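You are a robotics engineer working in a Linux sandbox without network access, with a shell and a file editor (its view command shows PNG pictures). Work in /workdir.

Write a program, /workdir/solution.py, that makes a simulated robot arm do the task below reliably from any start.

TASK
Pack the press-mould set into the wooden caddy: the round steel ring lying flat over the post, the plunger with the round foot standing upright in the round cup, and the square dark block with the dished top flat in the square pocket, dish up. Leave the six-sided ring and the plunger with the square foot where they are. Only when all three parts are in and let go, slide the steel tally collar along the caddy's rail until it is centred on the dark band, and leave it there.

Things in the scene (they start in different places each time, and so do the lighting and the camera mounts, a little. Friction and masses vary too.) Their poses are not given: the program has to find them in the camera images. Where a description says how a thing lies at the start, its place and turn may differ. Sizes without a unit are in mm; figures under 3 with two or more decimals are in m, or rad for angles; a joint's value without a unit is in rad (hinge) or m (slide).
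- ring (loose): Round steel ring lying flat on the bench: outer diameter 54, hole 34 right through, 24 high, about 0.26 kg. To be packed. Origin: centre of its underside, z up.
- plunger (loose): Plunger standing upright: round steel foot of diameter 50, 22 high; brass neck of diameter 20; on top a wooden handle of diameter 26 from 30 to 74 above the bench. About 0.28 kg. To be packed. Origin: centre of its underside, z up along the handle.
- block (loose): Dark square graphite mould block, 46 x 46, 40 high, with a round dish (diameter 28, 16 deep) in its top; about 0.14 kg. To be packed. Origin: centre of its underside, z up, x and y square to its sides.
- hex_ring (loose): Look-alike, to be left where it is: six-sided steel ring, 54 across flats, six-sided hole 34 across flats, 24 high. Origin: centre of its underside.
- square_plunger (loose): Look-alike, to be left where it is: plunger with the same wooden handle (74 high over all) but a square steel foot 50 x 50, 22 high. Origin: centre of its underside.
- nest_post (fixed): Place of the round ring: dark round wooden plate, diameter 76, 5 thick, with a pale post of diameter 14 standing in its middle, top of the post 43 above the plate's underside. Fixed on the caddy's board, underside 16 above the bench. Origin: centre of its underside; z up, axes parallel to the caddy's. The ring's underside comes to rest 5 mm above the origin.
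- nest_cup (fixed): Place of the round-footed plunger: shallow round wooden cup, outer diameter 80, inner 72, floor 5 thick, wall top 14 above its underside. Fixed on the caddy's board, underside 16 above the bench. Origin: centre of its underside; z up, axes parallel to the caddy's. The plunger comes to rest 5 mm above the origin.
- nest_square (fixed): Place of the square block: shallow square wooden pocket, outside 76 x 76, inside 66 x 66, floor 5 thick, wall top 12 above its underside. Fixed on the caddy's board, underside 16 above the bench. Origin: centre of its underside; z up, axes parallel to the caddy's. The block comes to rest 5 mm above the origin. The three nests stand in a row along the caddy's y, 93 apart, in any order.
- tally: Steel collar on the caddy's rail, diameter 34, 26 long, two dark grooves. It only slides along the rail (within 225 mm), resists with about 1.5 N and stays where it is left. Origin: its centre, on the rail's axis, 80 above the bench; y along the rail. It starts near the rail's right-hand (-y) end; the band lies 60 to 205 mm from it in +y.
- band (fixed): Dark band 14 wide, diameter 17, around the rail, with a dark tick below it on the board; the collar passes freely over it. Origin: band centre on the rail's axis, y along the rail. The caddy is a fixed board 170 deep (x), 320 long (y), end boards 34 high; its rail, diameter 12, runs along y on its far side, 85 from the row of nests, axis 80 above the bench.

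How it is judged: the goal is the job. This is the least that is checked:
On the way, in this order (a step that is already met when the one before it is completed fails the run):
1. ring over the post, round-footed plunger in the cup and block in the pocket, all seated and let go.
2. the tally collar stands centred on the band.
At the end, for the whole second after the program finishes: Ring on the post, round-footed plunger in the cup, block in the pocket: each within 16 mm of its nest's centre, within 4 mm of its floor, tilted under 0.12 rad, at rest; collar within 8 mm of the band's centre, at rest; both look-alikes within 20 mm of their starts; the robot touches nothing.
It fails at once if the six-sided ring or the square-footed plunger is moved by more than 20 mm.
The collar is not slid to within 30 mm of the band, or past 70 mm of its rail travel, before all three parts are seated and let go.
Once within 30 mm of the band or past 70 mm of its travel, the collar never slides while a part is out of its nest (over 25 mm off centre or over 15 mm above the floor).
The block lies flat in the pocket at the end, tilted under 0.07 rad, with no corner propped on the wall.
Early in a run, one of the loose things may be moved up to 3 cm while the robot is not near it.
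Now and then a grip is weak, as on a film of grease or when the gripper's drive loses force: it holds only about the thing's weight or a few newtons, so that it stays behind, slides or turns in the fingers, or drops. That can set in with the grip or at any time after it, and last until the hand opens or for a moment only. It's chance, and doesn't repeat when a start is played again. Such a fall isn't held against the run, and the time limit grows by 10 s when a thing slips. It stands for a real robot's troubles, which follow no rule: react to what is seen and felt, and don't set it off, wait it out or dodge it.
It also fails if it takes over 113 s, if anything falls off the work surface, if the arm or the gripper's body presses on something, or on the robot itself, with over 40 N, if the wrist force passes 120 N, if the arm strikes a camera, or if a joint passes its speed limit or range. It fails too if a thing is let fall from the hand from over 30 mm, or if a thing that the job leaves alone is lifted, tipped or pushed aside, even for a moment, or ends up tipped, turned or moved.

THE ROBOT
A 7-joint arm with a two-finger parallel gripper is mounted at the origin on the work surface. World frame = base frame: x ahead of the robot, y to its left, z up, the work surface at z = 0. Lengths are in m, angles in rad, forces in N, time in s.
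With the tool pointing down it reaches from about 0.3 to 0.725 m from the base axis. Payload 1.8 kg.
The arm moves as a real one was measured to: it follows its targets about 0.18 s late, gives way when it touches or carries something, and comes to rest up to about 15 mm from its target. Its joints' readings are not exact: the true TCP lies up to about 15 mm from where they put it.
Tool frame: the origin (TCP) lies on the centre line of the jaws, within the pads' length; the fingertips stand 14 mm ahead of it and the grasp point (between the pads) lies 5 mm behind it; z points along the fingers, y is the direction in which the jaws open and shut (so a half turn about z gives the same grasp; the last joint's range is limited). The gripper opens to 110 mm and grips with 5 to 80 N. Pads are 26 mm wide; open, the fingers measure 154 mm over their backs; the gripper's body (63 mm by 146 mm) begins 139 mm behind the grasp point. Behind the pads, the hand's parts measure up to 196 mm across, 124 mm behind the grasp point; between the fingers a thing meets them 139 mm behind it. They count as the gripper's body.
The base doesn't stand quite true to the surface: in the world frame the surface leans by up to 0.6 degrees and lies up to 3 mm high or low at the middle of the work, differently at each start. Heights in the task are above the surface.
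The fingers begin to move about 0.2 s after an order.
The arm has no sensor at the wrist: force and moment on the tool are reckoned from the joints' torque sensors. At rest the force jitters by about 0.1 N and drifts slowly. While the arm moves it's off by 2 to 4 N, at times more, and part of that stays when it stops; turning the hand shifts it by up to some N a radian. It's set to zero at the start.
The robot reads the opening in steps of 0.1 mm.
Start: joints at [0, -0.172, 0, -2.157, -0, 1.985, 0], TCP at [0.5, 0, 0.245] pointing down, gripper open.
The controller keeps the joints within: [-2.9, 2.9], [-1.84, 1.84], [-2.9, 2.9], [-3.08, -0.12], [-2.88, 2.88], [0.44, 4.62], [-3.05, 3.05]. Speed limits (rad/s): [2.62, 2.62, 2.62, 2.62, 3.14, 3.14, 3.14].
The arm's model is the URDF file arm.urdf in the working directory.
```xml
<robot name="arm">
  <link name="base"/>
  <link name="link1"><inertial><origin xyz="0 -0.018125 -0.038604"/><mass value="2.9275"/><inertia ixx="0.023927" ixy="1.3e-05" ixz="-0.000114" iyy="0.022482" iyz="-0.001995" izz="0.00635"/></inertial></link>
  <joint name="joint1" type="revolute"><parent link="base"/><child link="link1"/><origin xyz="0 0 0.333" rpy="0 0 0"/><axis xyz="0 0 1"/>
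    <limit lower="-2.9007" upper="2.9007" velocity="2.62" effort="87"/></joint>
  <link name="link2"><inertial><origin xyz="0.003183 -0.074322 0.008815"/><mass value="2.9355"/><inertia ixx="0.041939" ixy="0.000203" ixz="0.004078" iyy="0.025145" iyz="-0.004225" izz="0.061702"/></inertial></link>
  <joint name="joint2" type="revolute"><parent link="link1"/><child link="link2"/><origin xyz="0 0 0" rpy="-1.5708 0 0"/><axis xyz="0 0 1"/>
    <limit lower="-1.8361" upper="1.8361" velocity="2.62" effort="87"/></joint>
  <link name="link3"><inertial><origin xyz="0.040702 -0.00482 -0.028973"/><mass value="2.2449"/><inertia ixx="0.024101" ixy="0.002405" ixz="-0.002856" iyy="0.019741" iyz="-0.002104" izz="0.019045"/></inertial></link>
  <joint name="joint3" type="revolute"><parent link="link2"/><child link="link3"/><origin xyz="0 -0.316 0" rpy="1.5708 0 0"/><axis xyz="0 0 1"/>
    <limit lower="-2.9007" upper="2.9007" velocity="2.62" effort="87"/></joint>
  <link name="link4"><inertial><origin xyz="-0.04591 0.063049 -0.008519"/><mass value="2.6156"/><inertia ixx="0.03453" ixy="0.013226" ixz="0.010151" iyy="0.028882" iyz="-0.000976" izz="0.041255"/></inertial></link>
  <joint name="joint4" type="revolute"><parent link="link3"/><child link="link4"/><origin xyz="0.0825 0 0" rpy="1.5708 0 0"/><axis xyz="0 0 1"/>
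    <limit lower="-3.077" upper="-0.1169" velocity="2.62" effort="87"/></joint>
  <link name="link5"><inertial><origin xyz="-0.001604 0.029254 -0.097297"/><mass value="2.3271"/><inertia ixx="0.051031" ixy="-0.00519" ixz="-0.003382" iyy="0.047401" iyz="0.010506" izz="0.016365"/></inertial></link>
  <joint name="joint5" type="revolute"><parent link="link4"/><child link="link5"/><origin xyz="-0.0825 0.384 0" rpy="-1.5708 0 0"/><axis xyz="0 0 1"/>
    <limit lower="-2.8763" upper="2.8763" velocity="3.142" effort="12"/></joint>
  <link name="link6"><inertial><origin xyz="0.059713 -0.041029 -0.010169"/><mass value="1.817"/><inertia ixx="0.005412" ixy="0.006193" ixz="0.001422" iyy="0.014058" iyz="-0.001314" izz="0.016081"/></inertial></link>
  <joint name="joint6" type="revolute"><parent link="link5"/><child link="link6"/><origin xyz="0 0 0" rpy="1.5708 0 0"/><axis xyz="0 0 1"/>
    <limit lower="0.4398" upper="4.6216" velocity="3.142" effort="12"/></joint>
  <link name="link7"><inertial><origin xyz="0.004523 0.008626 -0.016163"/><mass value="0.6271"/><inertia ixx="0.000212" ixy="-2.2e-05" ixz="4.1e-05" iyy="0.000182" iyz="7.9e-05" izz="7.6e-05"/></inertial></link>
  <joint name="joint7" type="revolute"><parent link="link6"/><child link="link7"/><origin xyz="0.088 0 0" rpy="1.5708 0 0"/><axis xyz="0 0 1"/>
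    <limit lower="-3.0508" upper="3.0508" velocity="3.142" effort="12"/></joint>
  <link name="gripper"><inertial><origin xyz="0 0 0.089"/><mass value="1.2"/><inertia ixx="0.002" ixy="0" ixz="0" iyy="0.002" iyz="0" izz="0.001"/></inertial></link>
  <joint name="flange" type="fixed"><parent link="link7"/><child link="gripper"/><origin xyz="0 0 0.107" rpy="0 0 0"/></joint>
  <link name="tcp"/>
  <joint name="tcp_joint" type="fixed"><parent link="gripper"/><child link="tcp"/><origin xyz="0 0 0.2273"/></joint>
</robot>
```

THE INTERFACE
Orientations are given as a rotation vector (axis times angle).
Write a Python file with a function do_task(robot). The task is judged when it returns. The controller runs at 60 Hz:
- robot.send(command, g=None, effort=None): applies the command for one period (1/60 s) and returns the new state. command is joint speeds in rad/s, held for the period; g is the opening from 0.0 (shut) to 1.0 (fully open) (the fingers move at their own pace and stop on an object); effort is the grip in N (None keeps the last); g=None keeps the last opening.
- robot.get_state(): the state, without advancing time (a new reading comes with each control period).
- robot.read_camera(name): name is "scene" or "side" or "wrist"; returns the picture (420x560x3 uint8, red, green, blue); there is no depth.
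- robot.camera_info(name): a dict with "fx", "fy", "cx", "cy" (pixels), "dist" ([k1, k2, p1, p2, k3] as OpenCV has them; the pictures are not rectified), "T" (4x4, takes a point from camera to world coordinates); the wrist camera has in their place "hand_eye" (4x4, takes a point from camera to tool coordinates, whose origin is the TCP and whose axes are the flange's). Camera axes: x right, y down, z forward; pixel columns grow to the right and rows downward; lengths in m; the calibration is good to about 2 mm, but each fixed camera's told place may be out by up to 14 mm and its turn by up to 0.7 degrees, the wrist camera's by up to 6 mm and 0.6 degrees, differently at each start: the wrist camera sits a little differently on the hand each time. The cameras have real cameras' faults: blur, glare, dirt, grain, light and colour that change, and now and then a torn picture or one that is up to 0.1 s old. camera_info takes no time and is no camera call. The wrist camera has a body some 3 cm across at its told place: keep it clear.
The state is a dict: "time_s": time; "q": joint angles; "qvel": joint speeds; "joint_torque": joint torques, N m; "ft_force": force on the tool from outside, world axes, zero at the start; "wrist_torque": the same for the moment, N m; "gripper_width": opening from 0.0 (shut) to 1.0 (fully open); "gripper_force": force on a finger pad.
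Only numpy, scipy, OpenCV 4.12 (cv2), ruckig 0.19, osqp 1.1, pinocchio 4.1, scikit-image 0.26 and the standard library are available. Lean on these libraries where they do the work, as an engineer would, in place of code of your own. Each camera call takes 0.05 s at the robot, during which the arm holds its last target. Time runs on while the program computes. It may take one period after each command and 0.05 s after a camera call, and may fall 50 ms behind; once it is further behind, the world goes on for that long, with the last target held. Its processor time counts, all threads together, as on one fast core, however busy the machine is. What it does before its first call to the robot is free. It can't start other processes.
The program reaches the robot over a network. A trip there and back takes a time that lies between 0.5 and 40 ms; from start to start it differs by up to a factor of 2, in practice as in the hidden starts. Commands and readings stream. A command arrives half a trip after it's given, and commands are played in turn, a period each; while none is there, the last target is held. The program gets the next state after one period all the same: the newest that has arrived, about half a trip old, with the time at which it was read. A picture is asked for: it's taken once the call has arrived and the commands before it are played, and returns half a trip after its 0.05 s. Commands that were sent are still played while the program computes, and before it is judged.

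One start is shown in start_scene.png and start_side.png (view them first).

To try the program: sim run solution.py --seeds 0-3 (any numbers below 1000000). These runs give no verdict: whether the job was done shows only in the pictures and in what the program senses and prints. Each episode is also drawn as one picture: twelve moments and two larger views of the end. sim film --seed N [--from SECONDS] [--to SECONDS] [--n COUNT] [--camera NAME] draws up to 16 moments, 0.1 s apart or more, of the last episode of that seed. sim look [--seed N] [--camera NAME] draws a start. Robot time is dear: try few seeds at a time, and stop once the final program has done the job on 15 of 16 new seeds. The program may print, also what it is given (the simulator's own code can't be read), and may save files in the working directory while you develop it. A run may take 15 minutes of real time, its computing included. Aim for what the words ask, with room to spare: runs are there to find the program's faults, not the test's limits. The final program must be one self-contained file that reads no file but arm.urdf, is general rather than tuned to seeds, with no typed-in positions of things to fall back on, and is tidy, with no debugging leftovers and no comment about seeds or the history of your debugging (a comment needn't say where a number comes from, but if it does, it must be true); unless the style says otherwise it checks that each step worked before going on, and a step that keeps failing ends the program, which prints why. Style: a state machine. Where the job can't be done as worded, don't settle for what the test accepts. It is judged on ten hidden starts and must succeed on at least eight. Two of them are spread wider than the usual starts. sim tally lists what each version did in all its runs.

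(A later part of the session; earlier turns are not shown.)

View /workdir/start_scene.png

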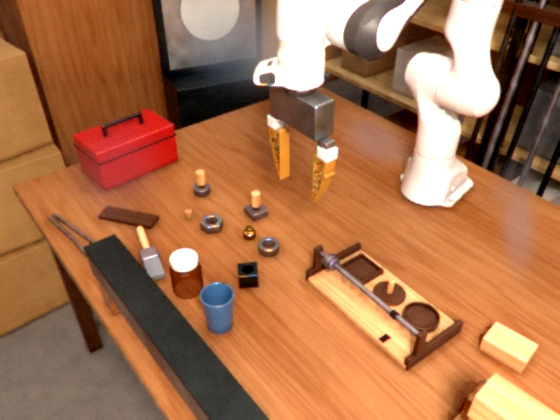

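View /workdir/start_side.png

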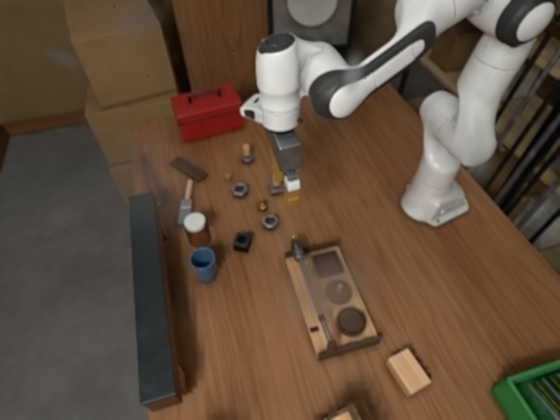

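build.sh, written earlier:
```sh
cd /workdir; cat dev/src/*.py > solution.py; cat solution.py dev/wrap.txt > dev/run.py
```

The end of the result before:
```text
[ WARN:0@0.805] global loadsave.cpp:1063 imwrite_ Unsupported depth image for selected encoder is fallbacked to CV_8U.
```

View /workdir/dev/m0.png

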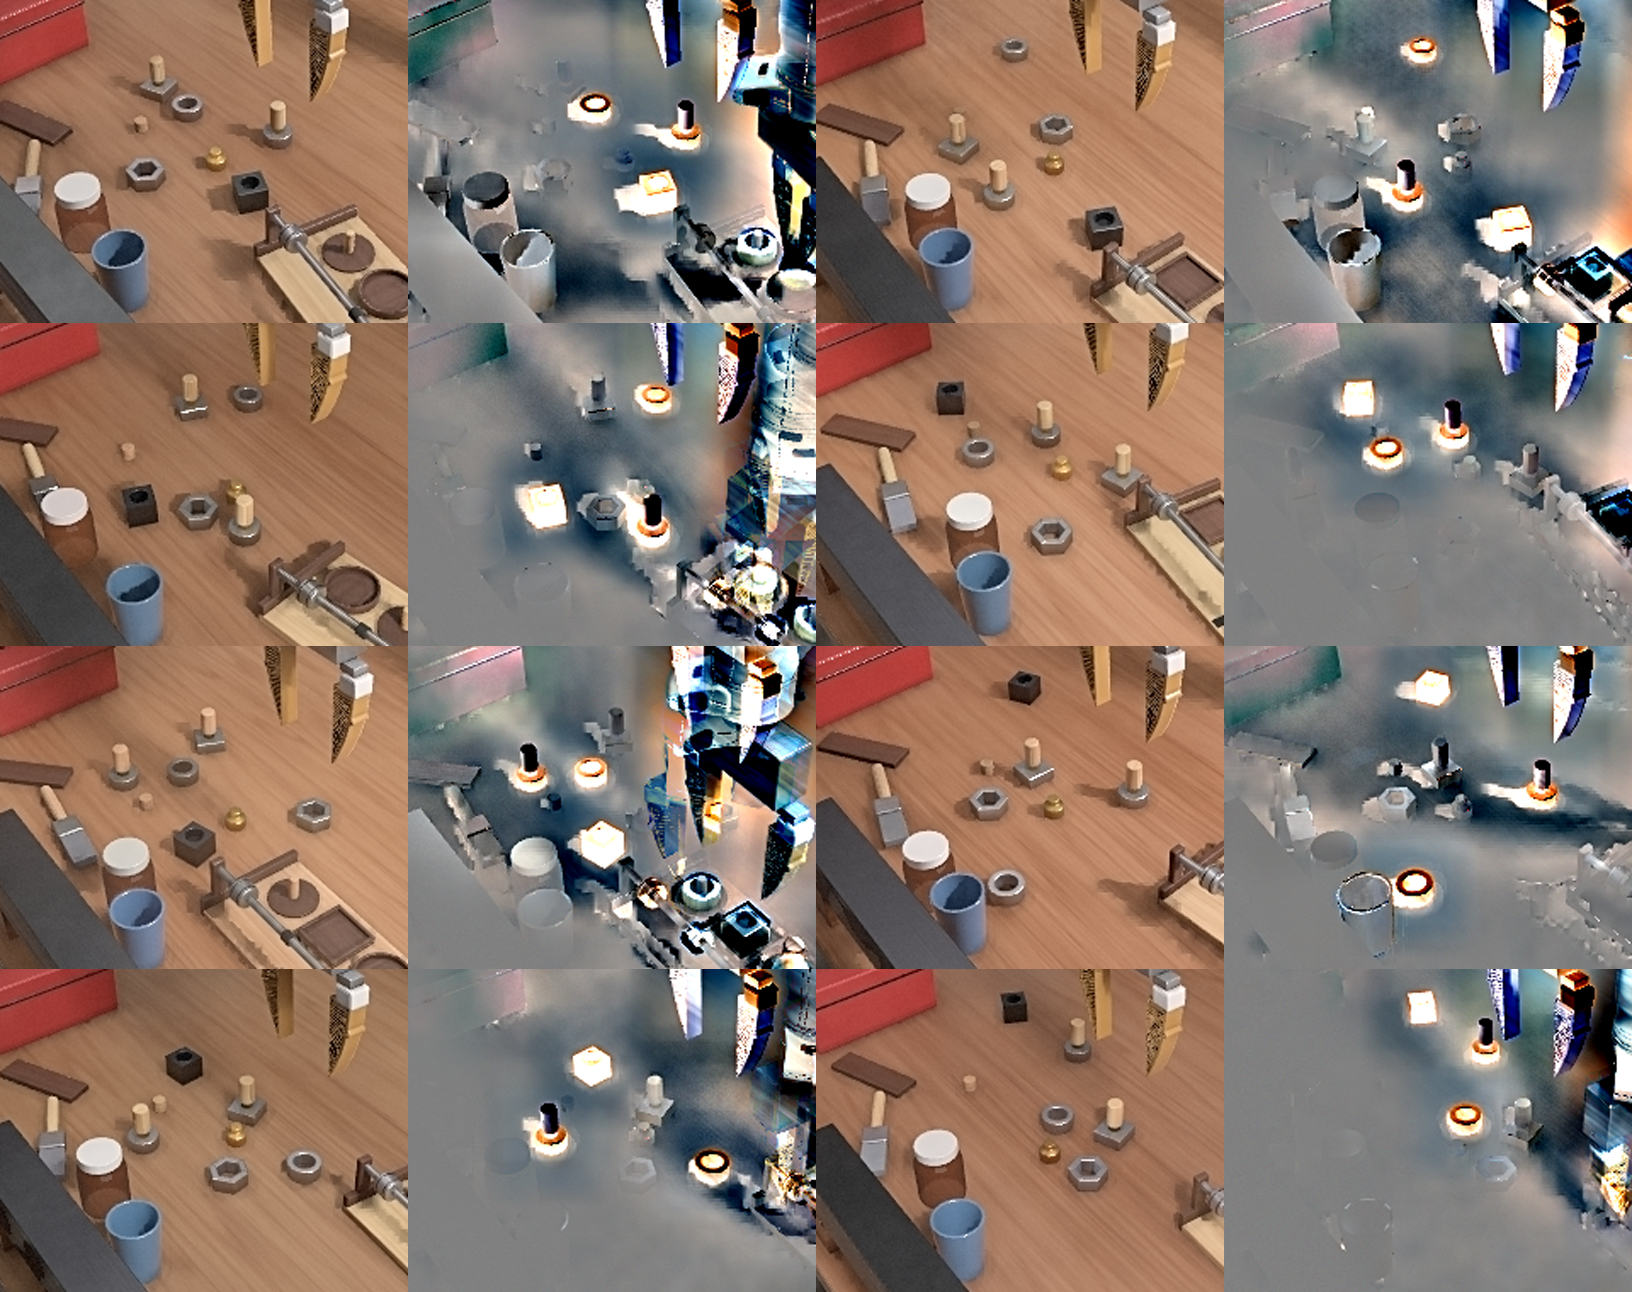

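```bash
cd /workdir && grep -A14 "seed 107: ran" dev/f3.log; sim film --seed 107 --from 16 --to 23.5 --n 16 --camera wrist; sim film --seed 107 --from 17.5 --to 22.5 --n 9 --camera side; sed -n 1,200p dev/src/3_vision.py
```

```text
seed 107: ran (88.53 s, 3.99 s of it while the program computed)
  peaks (forces smoothed over 0.04 s; joint_speed as a share of its limit): {'wrist_N': 7.95, 'joint_speed': 0.57}
  printed:
       0.0 s          FIND_CADDY
       6.3 s          FIND_PARTS
      12.6 s          CALIBRATE
      12.6 s          the views agree to 0.55 pixels; the nests are for plunger, ring, block
      14.9 s          FIND_COLLAR
      14.9 s          the band is 79.5 mm from the collar, match 0.54 and 0.58
      14.9 s          CHOOSE_PART
      14.9 s  ring    LOCATE
      16.6 s  ring    to be gripped at [ 0.695 -0.043  0.007 -0.9  ], tilt 0.00, risk 0.04
      16.6 s  ring    GRASP
      19.7 s  ring    LIFT
      20.2 s  ring    CHECK_GRIP
picture: /workdir/pics/part_21_107.png
picture: /workdir/pics/part_22_107.png
# ---------------------------------------------------------------------------- vision

EDGE_FLOOR = 0.035       # contrast per pixel at which an edge counts half
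OPPONENT = np.array([[0.33, 0.34, 0.33], [0.9, 0, -0.9], [-0.5, 1.0, -0.5]], np.float32)


def edge_field(colour):
    """Per pixel: the edge's strength, and its direction as a doubled angle (cos, sin) times that strength."""
    gx, gy = cv2.Sobel(colour, -1, 1, 0, scale=1 / 8), cv2.Sobel(colour, -1, 0, 1, scale=1 / 8)
    xx, xy, yy = (cv2.transform(product, np.ones((1, 3))) for product in (gx * gx, gx * gy, gy * gy))
    return cv2.merge([xx + yy, xx - yy, 2 * xy])


def lookup(image, pixels):
    return cv2.remap(image, pixels.astype(np.float32), None, cv2.INTER_LINEAR)


def correlate(directions, cells, normals):
    """For every shift of the cells (row, column): how well the edge directions agree with the normals (x, y) there."""
    half = np.ceil(np.abs(cells).max(axis=0)).astype(int)
    kernel, (nx, ny) = np.zeros((*(2 * half + 1), 2), np.float32), normals.T
    np.add.at(kernel, tuple((cells + half).round().astype(int).T), np.c_[nx * nx - ny * ny, 2 * nx * ny])
    return sum(cv2.filter2D(directions[..., k], -1, kernel[..., k], borderType=cv2.BORDER_CONSTANT) for k in (0, 1))


class Camera:
    def __init__(self, info):
        self.matrix = np.array([[info["fx"], 0, info["cx"]], [0, info["fy"], info["cy"]], [0, 0, 1.0]])
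        self.hand_eye = np.array(info["hand_eye"], float)
        self.maps = cv2.initUndistortRectifyMap(self.matrix, np.array(info["dist"], float), None, self.matrix,
                                                (560, 420), cv2.CV_16SC2)


class View:
    """A wrist picture, as log brightness and two colour contrasts, with the pose it was taken from."""

    def __init__(self, camera, picture, q, tool, opening):
        self.camera, self.picture, self.q, self.opening = camera, picture, q, opening
        straight = cv2.remap(picture, *camera.maps, cv2.INTER_LINEAR, borderMode=cv2.BORDER_REPLICATE)
        smooth = cv2.GaussianBlur(straight.astype(np.float32), (0, 0), 0.7)
        self.colour = cv2.transform(cv2.log(smooth + 20), OPPONENT)
        self.edges = edge_field(self.colour)
        self.brightness = np.median(self.colour[:230:4, ::4, 0])
        self.place(tool)

    def place(self, tool):
        """Set where the tool was, and leave the hand out of the picture."""
        self.tool, self.pose = tool, tool @ self.camera.hand_eye
        self.projection = self.camera.matrix @ np.linalg.inv(self.pose)[:3]
        self.clear = np.zeros((420, 560), np.uint8)
        self.clear[4:350, 4:-4] = 1
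        for side in (-1, 1):
            self.mask(apply(tool, finger_outline(side, self.opening)))

    def project(self, points):
        rays = points @ self.projection[:, :3].T + self.projection[:, 3]
        return rays[..., :2] / rays[..., 2:]

    def point_at(self, pixel, height):
        """The point at the given height that the pixel shows."""
        ray = self.pose[:3, :3] @ np.linalg.solve(self.camera.matrix, [*pixel, 1])
        return self.pose[:3, 3] + ray * (height - self.pose[2, 3]) / ray[2]

    def without(self, things):
        """A copy that leaves out the given (shape, pose) pairs."""
        view = copy(self)
        view.clear = self.clear.copy()
        for shape, pose in things:
            for prism in shape.solids:
                view.mask(apply(pose, prism.vertices()))
        return view

    def mask(self, points):
        """Leave out the part of the picture that the points span."""
        hull = cv2.convexHull(self.project(points).round().astype(np.int32))
        cv2.fillConvexPoly(self.clear, hull, 0)
        cv2.polylines(self.clear, [hull], True, 0, 6)

    def shows(self, pixels):
        u, v = np.clip(pixels.round().astype(int), 0, [559, 419]).T
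        return self.clear[v, u] > 0

    def outline(self, shape, pose, masked=True):
        """The shape's edge points in sight (in its frame), their pixels and normals, and the share in sight."""
        points, tangents = shape.seen_from(apply(np.linalg.inv(pose), self.pose[:3, 3]))
        pixels = self.project(apply(pose, points))
        along = self.project(apply(pose, points + 1e-3 * tangents)) - pixels
        normals = along[:, ::-1] * [1, -1] / (np.linalg.norm(along, axis=1)[:, None] + 1e-9)
        shown = self.shows(pixels) | (not masked)
        return points[shown], pixels[shown], normals[shown], shown.mean()

    def profiles(self, pixels, normals, steps):
        """Along each normal: the squared contrast in its direction, and the squared contrast in all."""
        strips = lookup(self.edges, pixels[:, None] + normals[:, None] * steps[:, None])
        nx, ny = normals.T[:, :, None]
        return strips[..., 1] * (nx * nx - ny * ny) + strips[..., 2] * 2 * nx * ny, strips[..., 0]

    def match(self, shape, pose):
        """How well the picture's edges bear the pose out (0 to 1), and the share of the shape in sight."""
        _, pixels, normals, share = self.outline(shape, pose)
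        if len(pixels) < 8:
            return 0.0, 0.0
        aligned, total = self.profiles(pixels, normals, np.array([-0.7, 0, 0.7]))
        return float((aligned / (total + EDGE_FLOOR ** 2)).max(axis=1).mean()), share

    def flatten(self, image, grid, height):
        """The image as it falls on a level plane, on the grid's cells."""
        to_world = np.array([[0, grid.cell, grid.low[0]], [grid.cell, 0, grid.low[1]], [0, 0, height], [0, 0, 1]])
        return cv2.warpPerspective(image, self.projection @ to_world, grid.size[::-1],
                                   flags=cv2.INTER_LINEAR | cv2.WARP_INVERSE_MAP)

    def tone(self, shape, pose):
        """Log brightness of the middle of the shape's top against the picture's median."""
        spots = [(x, y, shape.tone[0]) for x in (-0.006, 0, 0.006) for y in (-0.006, 0, 0.006)]
        return np.median(lookup(self.colour, self.project(apply(pose, spots))[None])[..., 0]) - self.brightness

    def tone_fits(self, shape, pose):
        return shape.tone[1] < self.tone(shape, pose) < shape.tone[2]

    def oddness(self):
        """Per pixel, from 0 to 1: how likely it is a thing. Edges across the grain bound it, and it is no shadow."""
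        small = cv2.resize(self.colour[:350], (40, 25), interpolation=cv2.INTER_AREA)
        usable = cv2.resize(self.clear[:350] * np.float32(1), (40, 25), interpolation=cv2.INTER_AREA) > 0.9
        small[~usable] = np.median(small[usable], axis=0)
        bench = cv2.resize(median_filter(small, (11, 11, 1)), (560, 350))
        bench = cv2.copyMakeBorder(bench, 0, 70, 0, 0, cv2.BORDER_REPLICATE)
        light, red, green = cv2.split(cv2.GaussianBlur(self.colour, (0, 0), 1.2) - bench)
        tinted = np.maximum.reduce([-red / 0.2, red / 0.45, green / 0.06]) - 0.6
        sample = self.edges[::4, ::4][self.clear[::4, ::4] > 0]
        grain = np.mean(sample[:, 1:] / (sample[:, :1] + 1e-5), axis=0)
        across = np.sqrt(np.maximum(self.edges[..., 0] - self.edges[..., 1:] @ (grain / np.linalg.norm(grain)), 0) / 2)
        edged = np.clip(cv2.GaussianBlur(across, (0, 0), 1.0) / 0.02 - 0.9, 0, 1) * cv2.erode(self.clear, None)
        enclosed = cv2.morphologyEx(edged, cv2.MORPH_CLOSE, cv2.getStructuringElement(cv2.MORPH_ELLIPSE, (19, 19)))
        unshaded = np.clip(light / 0.12 + 1.3, 0, 1)
        return np.maximum(enclosed * np.maximum(0.2 + 0.6 * unshaded, np.clip(tinted, 0, 1)), np.clip(tinted - 2, 0, 1))


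class Grid:
    """Cells on the bench: rows run along x, columns along y."""

    def __init__(self, low, high, cell):
        self.low, self.cell = np.array(low, float), cell
        self.size = tuple(int(n) for n in np.ceil((np.array(high) - self.low) / cell))

    def point(self, index):
        return self.low + np.asarray(index) * self.cell

    def index(self, point):
        return (np.asarray(point)[..., :2] - self.low) / self.cell


def _edge_evidence(shape, pose, views, reach):
    """For each edge point in sight: how far it moves along its normal (pixels) as the shape moves along
    and about its axes, and how much of an edge there is at each half pixel within reach."""
    steps = np.arange(-reach, reach + 0.1, 0.5)
    jacobians, merits = [np.zeros((0, 6))], [np.zeros((0, len(steps)))]
    for view in views:
        points, pixels, normals, _ = view.outline(shape, pose)
        if len(points) < 8:
            continue
        aligned, total = view.profiles(pixels, normals, steps)
        peak = np.zeros_like(aligned)
        peak[:, 1:-1] = (aligned[:, 1:-1] >= aligned[:, :-2]) & (aligned[:, 1:-1] > aligned[:, 2:])
        merits.append(peak * np.maximum(aligned, 0) / (total + (1.5 * EDGE_FLOOR) ** 2))
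        shifts = np.stack([np.sum((view.project(apply(pose, points + 1e-4 * axis)) - pixels) * normals, axis=1)
                           for axis in np.eye(3)], axis=1) / 1e-4
        jacobians.append(np.hstack([shifts, np.cross(points, shifts)]))
    return np.vstack(jacobians), np.vstack(merits), steps


def _coarse_step(jac, merit, steps):
    """Cross-entropy search for the step, in units of sigma, that lays the most points on edges."""
    keep = slice(None, None, 1 + len(jac) // 400)
    jac, merit = jac[keep], merit[keep].astype(np.float32)
    rng, mean, spread, rows = np.random.default_rng(0), np.zeros(6), np.eye(6), np.arange(len(jac))
    for blur in (4.0, 3.0, 2.5, 2.0, 1.6, 1.4):
        bell = np.exp(-0.5 * (np.arange(-9, 10) / blur) ** 2).astype(np.float32)
        soft = cv2.filter2D(merit, -1, bell[None], borderType=cv2.BORDER_CONSTANT)
        soft[:, [0, -1]] = 0
        trials = mean + rng.standard_normal((500, 6)) @ np.linalg.cholesky(spread).T
        columns = np.clip(2 * (trials @ jac.T - steps[0]) + 0.5, 0, len(steps) - 1).astype(int)
        worth = soft[rows, columns].mean(axis=1) - 0.004 * np.sum(trials ** 2, axis=1)
        elite = trials[np.argsort(-worth)[:25]]
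        mean, spread = elite.mean(axis=0), 1.3 * np.cov(elite.T) + 1e-4 * np.eye(6)
    return elite[0]


def fit(shape, pose, views, sigma, reach=12):
    """Lay the shape's edges on the pictures'. sigma is how far the pose may be out along and about its axes."""
    sigma = np.array(sigma, float)
    jac, merit, steps = _edge_evidence(shape, pose, views, reach)
    if len(jac) == 0:
        return pose
    moved = _coarse_step(jac * sigma, merit, steps)
    pose = pose @ twist(moved * sigma)
    for near in (3.0, 2.0, 2.0):
        jac, merit, steps = _edge_evidence(shape, pose, views, near)
        merit, jac = merit * np.exp(-(1.5 * steps / near) ** 2), jac * sigma
        weight, gap = merit.max(axis=1) / 2, steps[merit.argmax(axis=1)]
        step = np.linalg.solve(np.eye(6) + jac.T * weight @ jac, jac.T @ (weight * gap) - moved)
```

View /workdir/pics/part_21_107.png

View /workdir/pics/part_22_107.png

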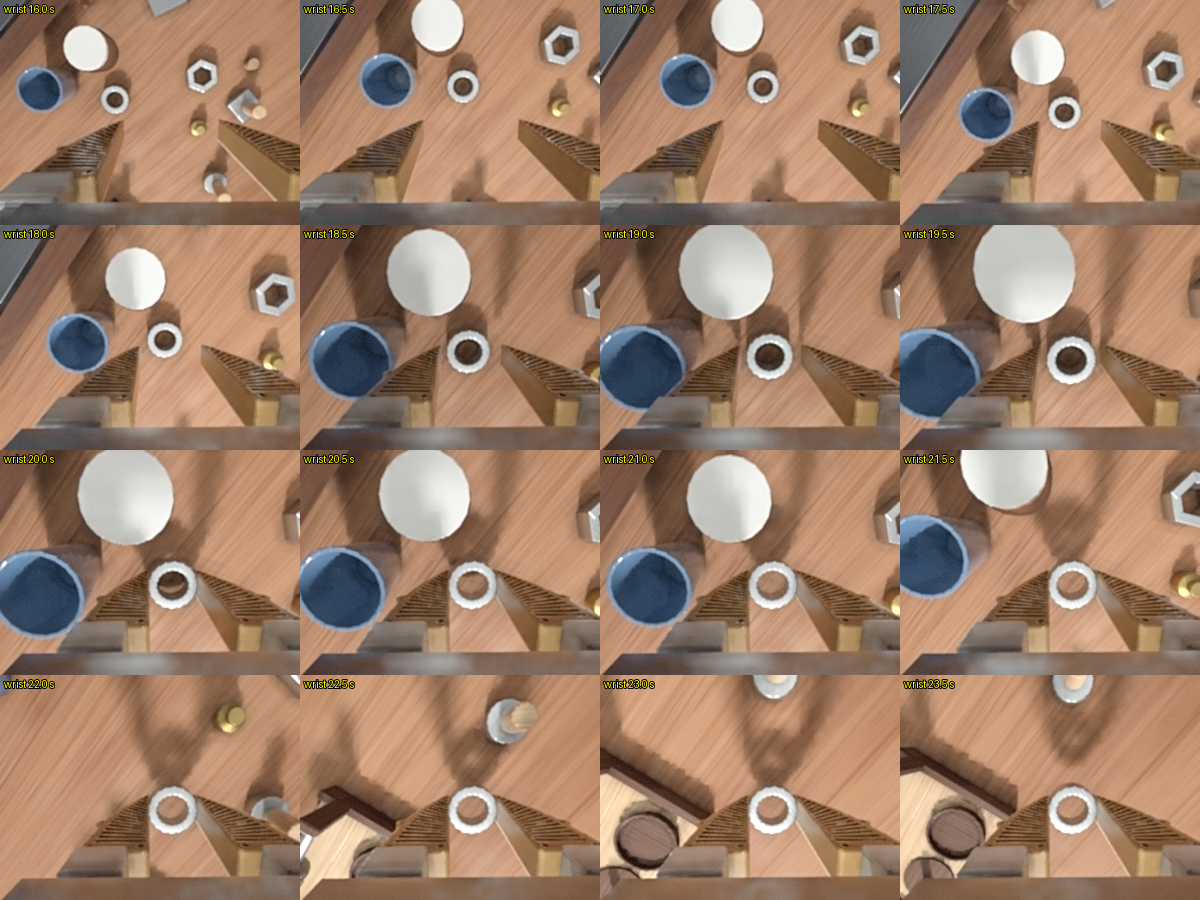

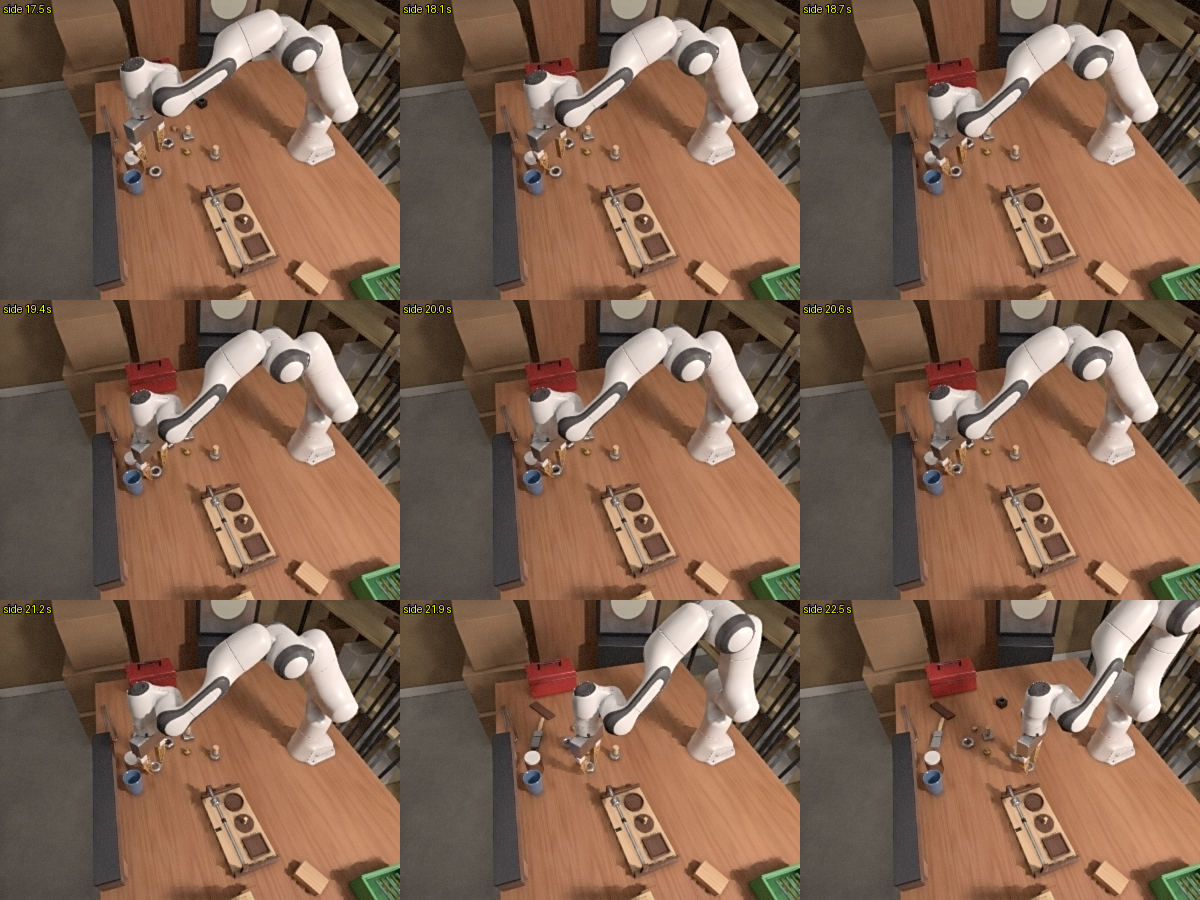

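```bash
cd /workdir && cat dev/lib.py; ls dev/runs; cat > dev/tall.py <<'E'
import sys,pickle,numpy as np,cv2
sys.path.insert(0,'/workdir')
import solution as s
def load(f):
    d=pickle.load(open(f,'rb')) if False else U(open(f,'rb')).load()
    cam=s.Camera(d['info']); cam.hand_eye=d['he']; k=s.Kinematics(); k.offsets,k.sag,k.base=d['off'],d['sag'],d['base']
    w=s.World(); 
    for a in ('order','caddy','collar_y','band_y'): setattr(w,a,d['world'][a])
    first=[x for x in d['shots'] if x['name']][0]; w.things=dict(first['things'])
    V=lambda x:s.View(cam,x['pic'],x['q'],k.tool(x['q']),x['w'])
    return d,w,[V(x) for x in d['shots'] if x['t']<first['t']],V
class U(pickle.Unpickler):
    def find_class(self,m,n):
        return getattr(s,n) if hasattr(s,n) and 'numpy' not in m else super().find_class(m,n)
if __name__=='__main__':
    rows=[]
    for f in sys.argv[1:]:
        d,w,vs,V=load(f)
        ims=[]
        for v in vs: w.note_clutter(v)
        ims.append(w.clutter)
        for h in (0.07,0.095):
            m=np.ones(s.BENCH.size,np.float32); n=np.zeros_like(m)
            for v in vs:
                v=v.without(w.obstacles()); seen=v.flatten(v.clear,s.BENCH,h)>0
                m=np.where(seen,np.minimum(m,v.flatten(v.oddness(),s.BENCH,h)),m); n+=seen
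            ims.append(m*np.where(n>1,1,np.where(n>0,.5,.15)))
        rows.append(np.hstack([i[::-1,::-1] for i in ims]))
    cv2.imwrite('dev/m0.png',(255*np.vstack(rows)).astype(np.uint8))
E
python3 dev/tall.py dev/runs/r20219_30910.pkl dev/runs/r19948_470.pkl dev/runs/r18720_16548.pkl dev/runs/r18804_28542.pkl
```

View /workdir/dev/m0.png

```text
import glob,pickle,time,sys
for f in sorted(glob.glob('/workdir/dev/src/*.py')): exec(compile(open(f).read(),f,'exec'))
np.set_printoptions(precision=4,suppress=True,linewidth=170)
def load(f):
    info,log,shots=pickle.load(open(f,'rb'))
    if 'wrist' in info:
        M=pin.buildModelFromUrdf('arm.urdf'); D=M.createData()
        def fk(q):
            pin.framesForwardKinematics(M,D,q); return D.oMf[M.getFrameId('tcp')].homogeneous.copy()
        info=info['wrist']; shots=[(im,fk(s['q']),s) for n,im,s,_ in shots[2:10]]
    cam=Camera(info); return cam,[View(cam,im,s['q'],T,s['gripper_width']*.11) for im,T,s in shots]
def draw(v,items,S=2,mask=False):
    im=cv2.resize(cv2.remap(v.picture,*v.camera.maps,cv2.INTER_LINEAR)[:,:,::-1],None,fx=S,fy=S,interpolation=cv2.INTER_CUBIC)
    if mask: im[cv2.resize(v.clear,None,fx=S,fy=S,interpolation=0)==0]//=2
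    for k,(sh,p) in enumerate(items):
        for u in v.outline(sh,p)[1]: cv2.circle(im,tuple(((u+.5)*S-.5).round().astype(int).tolist()),1 if S>1 else 0,[(0,255,0),(255,0,0),(0,0,255),(255,0,255),(255,255,0),(0,255,255)][k%6],-1)
    return im
def tile(ims,n,fn):
    ims=list(ims)+[ims[0]*0]*(-len(ims)%n); cv2.imwrite(fn,np.vstack([np.hstack(ims[i:i+n]) for i in range(0,len(ims),n)]))
FILES=sorted(glob.glob('dev/data/[cs]*.pkl'))
r18528_12686.pkl
r18533_12687.pkl
r18720_16548.pkl
r18723_16547.pkl
r18723_16553.pkl
r18728_16551.pkl
r18791_29017.pkl
r18797_29014.pkl
r18800_30782.pkl
r18804_28542.pkl
r19276_15308.pkl
r19292_15307.pkl
r19437_24574.pkl
r19445_24576.pkl
r19685_6339.pkl
r19687_6340.pkl
r19948_470.pkl
r20219_30910.pkl
Traceback (most recent call last):
  File "/workdir/dev/tall.py", line 18, in <module>
    d,w,vs,V=load(f)
             ~~~~^^^
  File "/workdir/dev/tall.py", line 6, in load
    cam=s.Camera(d['info']); cam.hand_eye=d['he']; k=s.Kinematics(); k.offsets,k.sag,k.base=d['off'],d['sag'],d['base']
                                                                                                     ~^^^^^^^
KeyError: 'sag'
```

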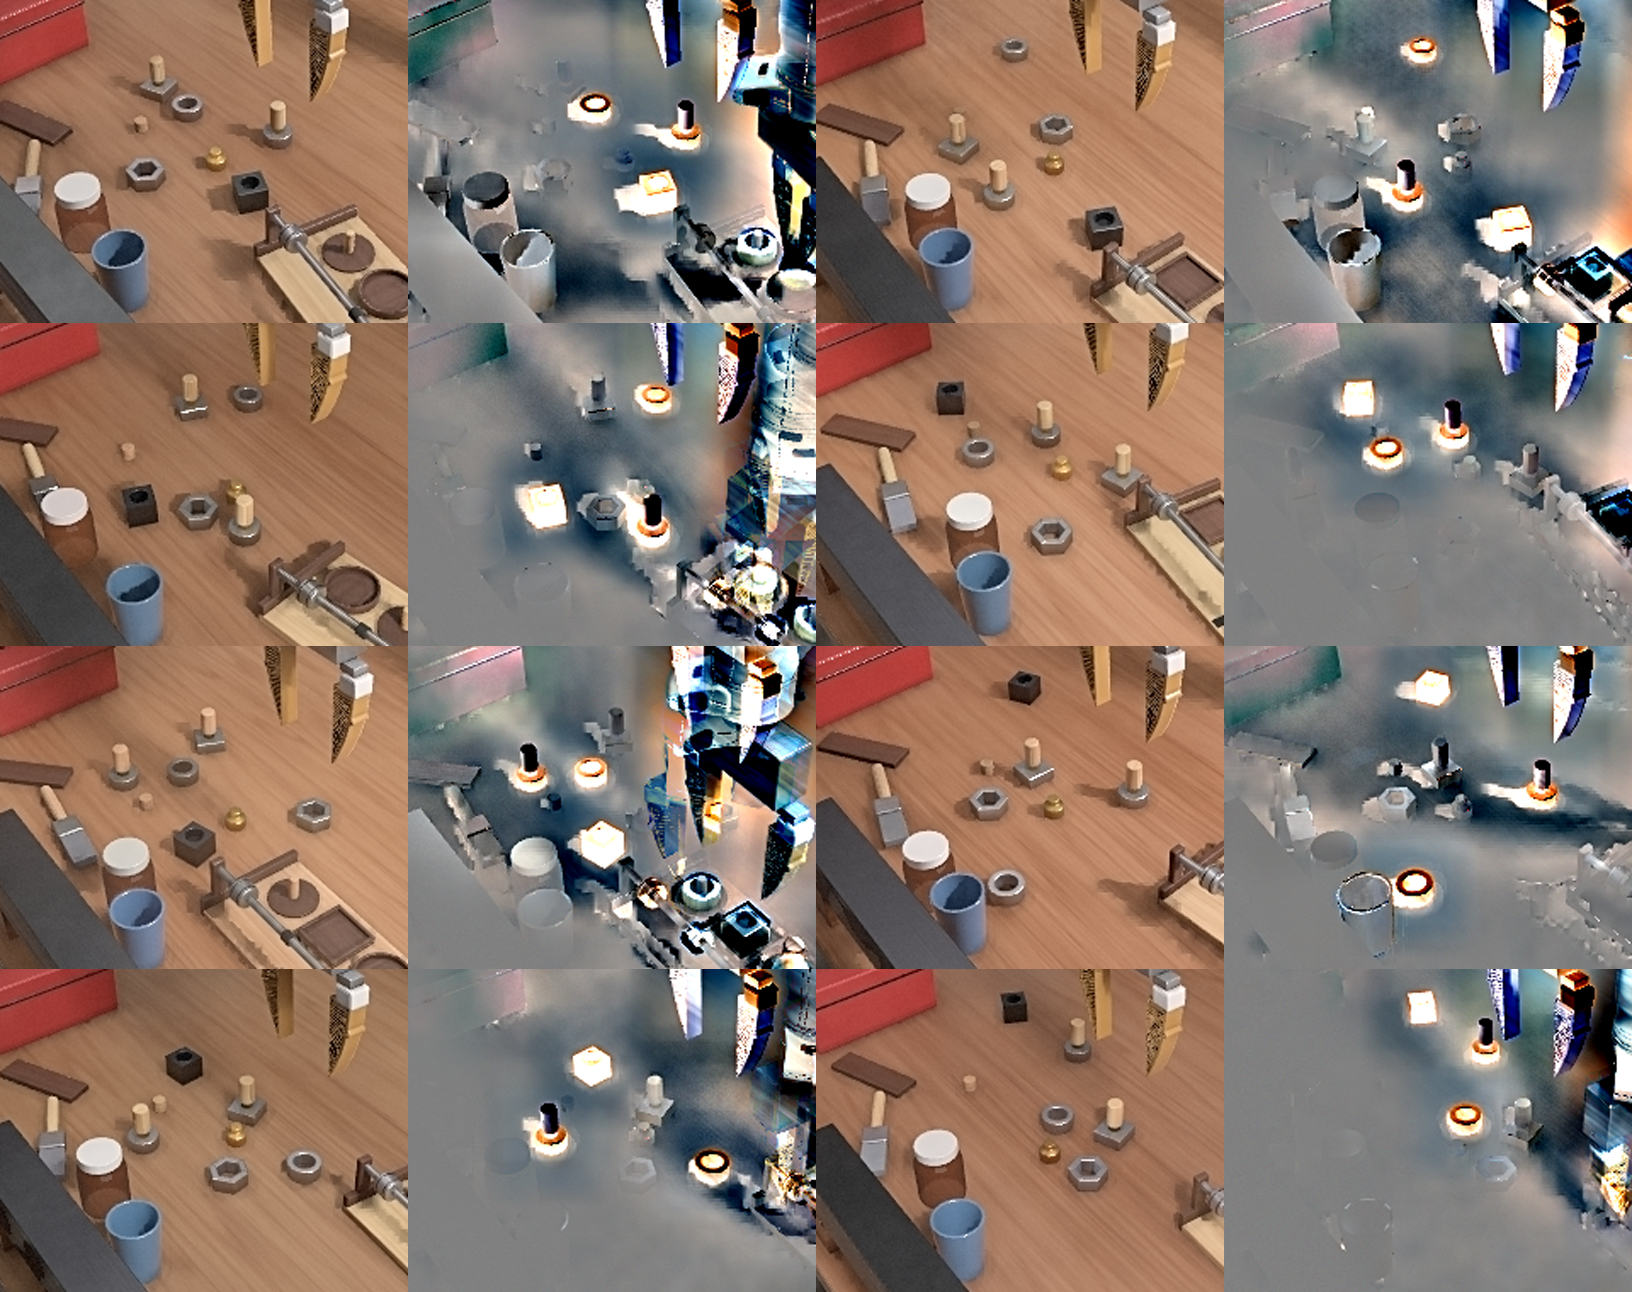

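```bash
cd /workdir && python3 dev/tall.py dev/runs/r20219_30910.pkl dev/runs/r19948_470.pkl dev/runs/r19687_6340.pkl dev/runs/r19445_24576.pkl
```

View /workdir/dev/m0.png

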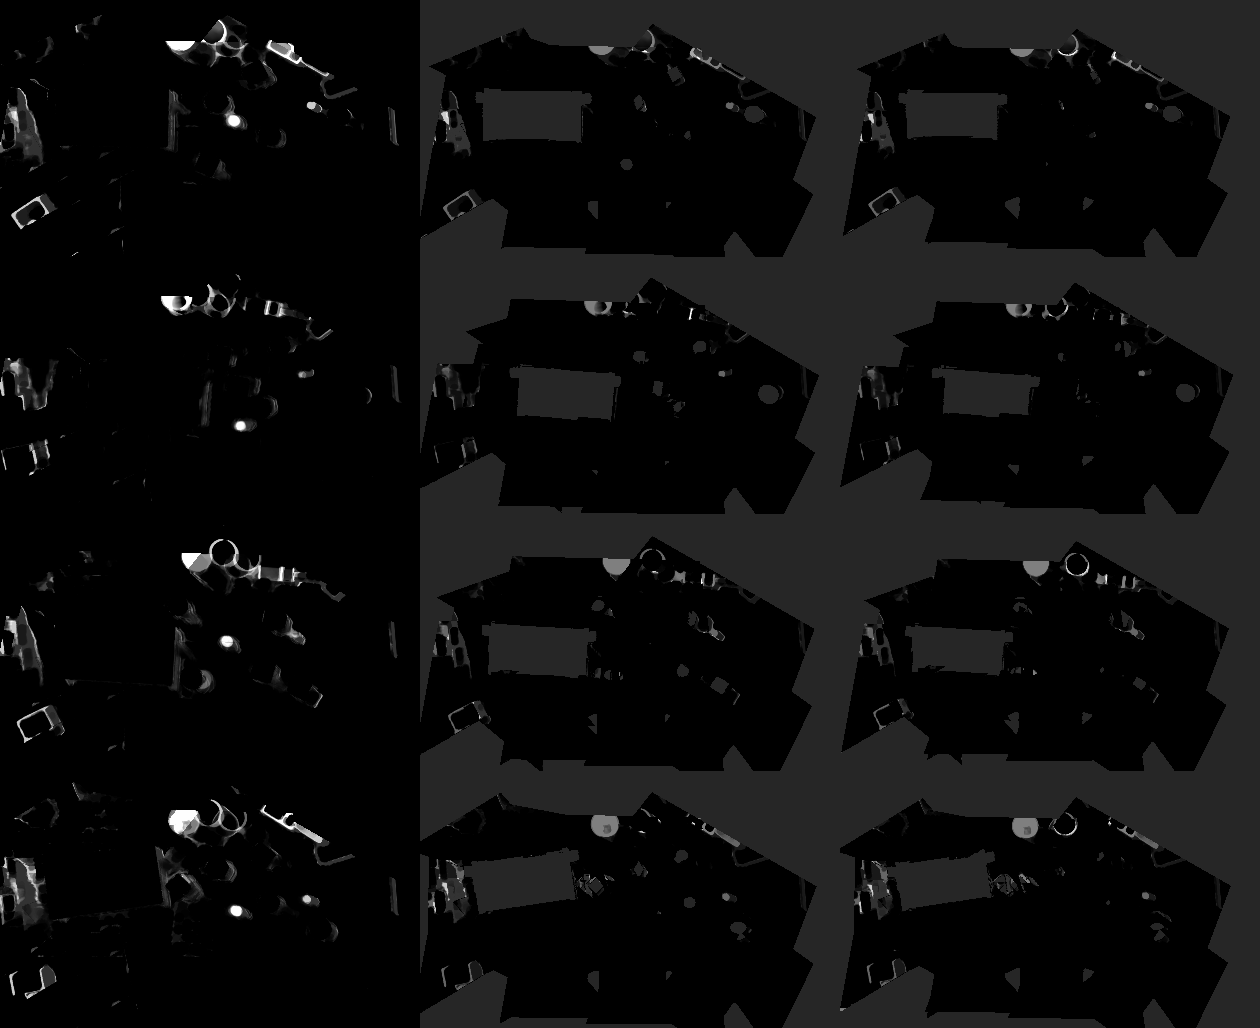

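```bash
cd /workdir && cp solution.py dev/v8.py && python3 - <<'E'
exec(open('dev/ed.py').read())
sub(W,"""        self.odd_sum, self.odd_weight = np.zeros(BENCH.size, np.float32), np.zeros(BENCH.size, np.float32)
""","""        self.odd_sum, self.odd_weight = np.zeros(BENCH.size, np.float32), np.zeros(BENCH.size, np.float32)
        self.least_odd_aloft = np.full(BENCH.size, np.nan, np.float32)
""",
"INNER_REACH, OUTER_REACH = 0.32, 0.70\n","""INNER_REACH, OUTER_REACH = 0.32, 0.70
BEYOND_REACH = np.linalg.norm(BENCH.point(np.indices(BENCH.size).T), axis=2).T > OUTER_REACH
""",
"""        self.odd_sum += seen * view.flatten(view.oddness(), BENCH, 0.015)
        self.odd_weight += seen
""","""        oddness = view.oddness()
        self.odd_sum += seen * view.flatten(oddness, BENCH, 0.015)
        self.odd_weight += seen
        aloft = cv2.dilate(view.flatten(oddness, BENCH, TALL_CLUTTER_HEIGHT), None)
        aloft[view.flatten(view.clear, BENCH, TALL_CLUTTER_HEIGHT) == 0] = np.nan
        self.least_odd_aloft = np.fmin(self.least_odd_aloft, aloft)
""",
"""    def best_yaw(self""",'''    @property
    def tall_clutter(self):
        """Cells where every view shows something high up. Clutter beyond the reach, seen in few views, may be tall."""
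        return np.maximum(self.least_odd_aloft > 0.4, 0.3 * self.clutter * BEYOND_REACH)

    def best_yaw(self''',
"""        radius = np.linalg.norm(BENCH.point(np.indices(BENCH.size).T), axis=2).T
        heights[clutter & (radius > OUTER_REACH)] =""","""        heights[clutter & BEYOND_REACH] =""")
between(W,"        clutter = self.clutter\n        cells","        best = min(yaws","""        odd, weights = [], []
        for layer, height in ((self.clutter, CLUTTER_HEIGHT), (self.tall_clutter, TALL_CLUTTER_HEIGHT)):
            cells = np.argwhere(layer > 0.1)
            cells = cells[np.linalg.norm(BENCH.point(cells) - tips[:2], axis=1) < 0.06 + 0.6 * height]
            odd.append(np.c_[BENCH.point(cells), np.full(len(cells), height)])
            weights.append(layer[tuple(cells.T)])
        odd, weights = np.vstack(odd), np.concatenate(weights)

        def risk(yaw):
            hand = np.r_[tips, yaw]
            known = 10 * np.exp(-finger_gap(solid, hand, opening).min(initial=1.0) / 0.004)
            return known + weights @ np.exp(-finger_gap(odd, hand, opening) / 0.005) / 15

""")
E
sh dev/build.sh; awk 'length>120' solution.py; python3 -m pyflakes solution.py
cat > dev/tall2.py <<'E'
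from tall import *
import time
rows=[]
for f in sys.argv[1:]:
    d,w,vs,V=load(f)
    for v in vs: w.note_clutter(v)
    done=set(); ims=[]
    for x in d['shots']:
        n=x['name']
        if n and n not in done:
            done.add(n); w.things=dict(x['things']); w.note_clutter(V(x),6.)
            t=time.time(); g=w.plan_grasp(n); t=time.time()-t; sy=w.plan_seat_yaw(n)
            T=s.World.tall_clutter; tc=w.tall_clutter; s.World.tall_clutter=property(lambda q:0*tc); g0=w.plan_grasp(n); sy0=w.plan_seat_yaw(n); s.World.tall_clutter=T
            print(f[-16:],n,g.pose.round(2),'%.2f'%g.risk,'before %.2f %.2f'%(g0.pose[3],g0.risk),'seat %.2f %.2f'%(sy,sy0),'%.0f ms'%(t*1e3))
            im=(255*np.dstack([w.clutter,w.clutter,tc])).astype(np.uint8).copy()
            for gg,c in((g0,(255,0,0)),(g,(0,255,0))):
                e=s.rot_z(gg.pose[3])[:2,1]*.077; a,b=(tuple(s.BENCH.index(gg.pose[:2]+k*e)[::-1].round().astype(int).tolist()) for k in(-1,1)); cv2.line(im,a,b,c,1)
            ims.append(im[::-1,::-1])
    rows.append(np.hstack((ims+[0*ims[0]]*3)[:3]))
cv2.imwrite('dev/m0.png',np.vstack(rows))
E
python3 dev/tall2.py dev/runs/r20219_30910.pkl dev/runs/r19948_470.pkl dev/runs/r19687_6340.pkl dev/runs/r19445_24576.pkl dev/runs/r19685_6339.pkl
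```

View /workdir/dev/m0.png

```text
r20219_30910.pkl ring [ 0.52 -0.21  0.01  0.9 ] 0.02 before 0.90 0.02 seat -0.01 -0.01 3 ms
r20219_30910.pkl block [ 0.7  -0.17  0.01 -1.07] 0.69 before -1.07 0.28 seat -0.01 -0.01 1 ms
r20219_30910.pkl plunger [ 0.57 -0.42  0.04 -1.4 ] 0.11 before -1.40 0.03 seat -0.01 -0.01 3 ms
s/r19948_470.pkl ring [ 0.5  -0.47  0.01 -1.3 ] 0.13 before -1.10 0.02 seat -0.08 -0.08 3 ms
s/r19948_470.pkl block [ 0.53 -0.11  0.01 -0.17] 0.16 before -0.17 0.12 seat -0.08 -0.08 1 ms
s/r19948_470.pkl plunger [ 0.65 -0.24  0.04 -1.1 ] 0.04 before -1.20 0.02 seat -0.08 -0.08 3 ms
/r19687_6340.pkl ring [0.43 0.02 0.01 1.1 ] 0.12 before 1.10 0.12 seat -0.06 -0.06 3 ms
/r19687_6340.pkl block [ 0.4  -0.3   0.01  1.01] 0.05 before 1.01 0.05 seat -0.06 -0.06 1 ms
/r19687_6340.pkl plunger [0.64 0.06 0.04 1.1 ] 0.14 before 0.70 0.07 seat -0.06 -0.06 3 ms
r19445_24576.pkl ring [ 0.44 -0.36  0.01 -1.  ] 0.03 before -1.00 0.03 seat 0.35 0.15 3 ms
r19445_24576.pkl plunger [ 0.53 -0.21  0.04 -1.3 ] 0.03 before -1.30 0.03 seat 0.15 0.15 3 ms
/r19685_6339.pkl ring [0.65 0.06 0.01 0.6 ] 0.15 before 0.70 0.11 seat -0.19 -0.19 3 ms
/r19685_6339.pkl block [ 0.49 -0.37  0.01 -0.86] 0.08 before -0.86 0.08 seat -0.19 -0.19 1 ms
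/r19685_6339.pkl plunger [ 0.53 -0.1   0.04  0.8 ] 0.05 before 0.80 0.05 seat -0.19 -0.19 3 ms
```

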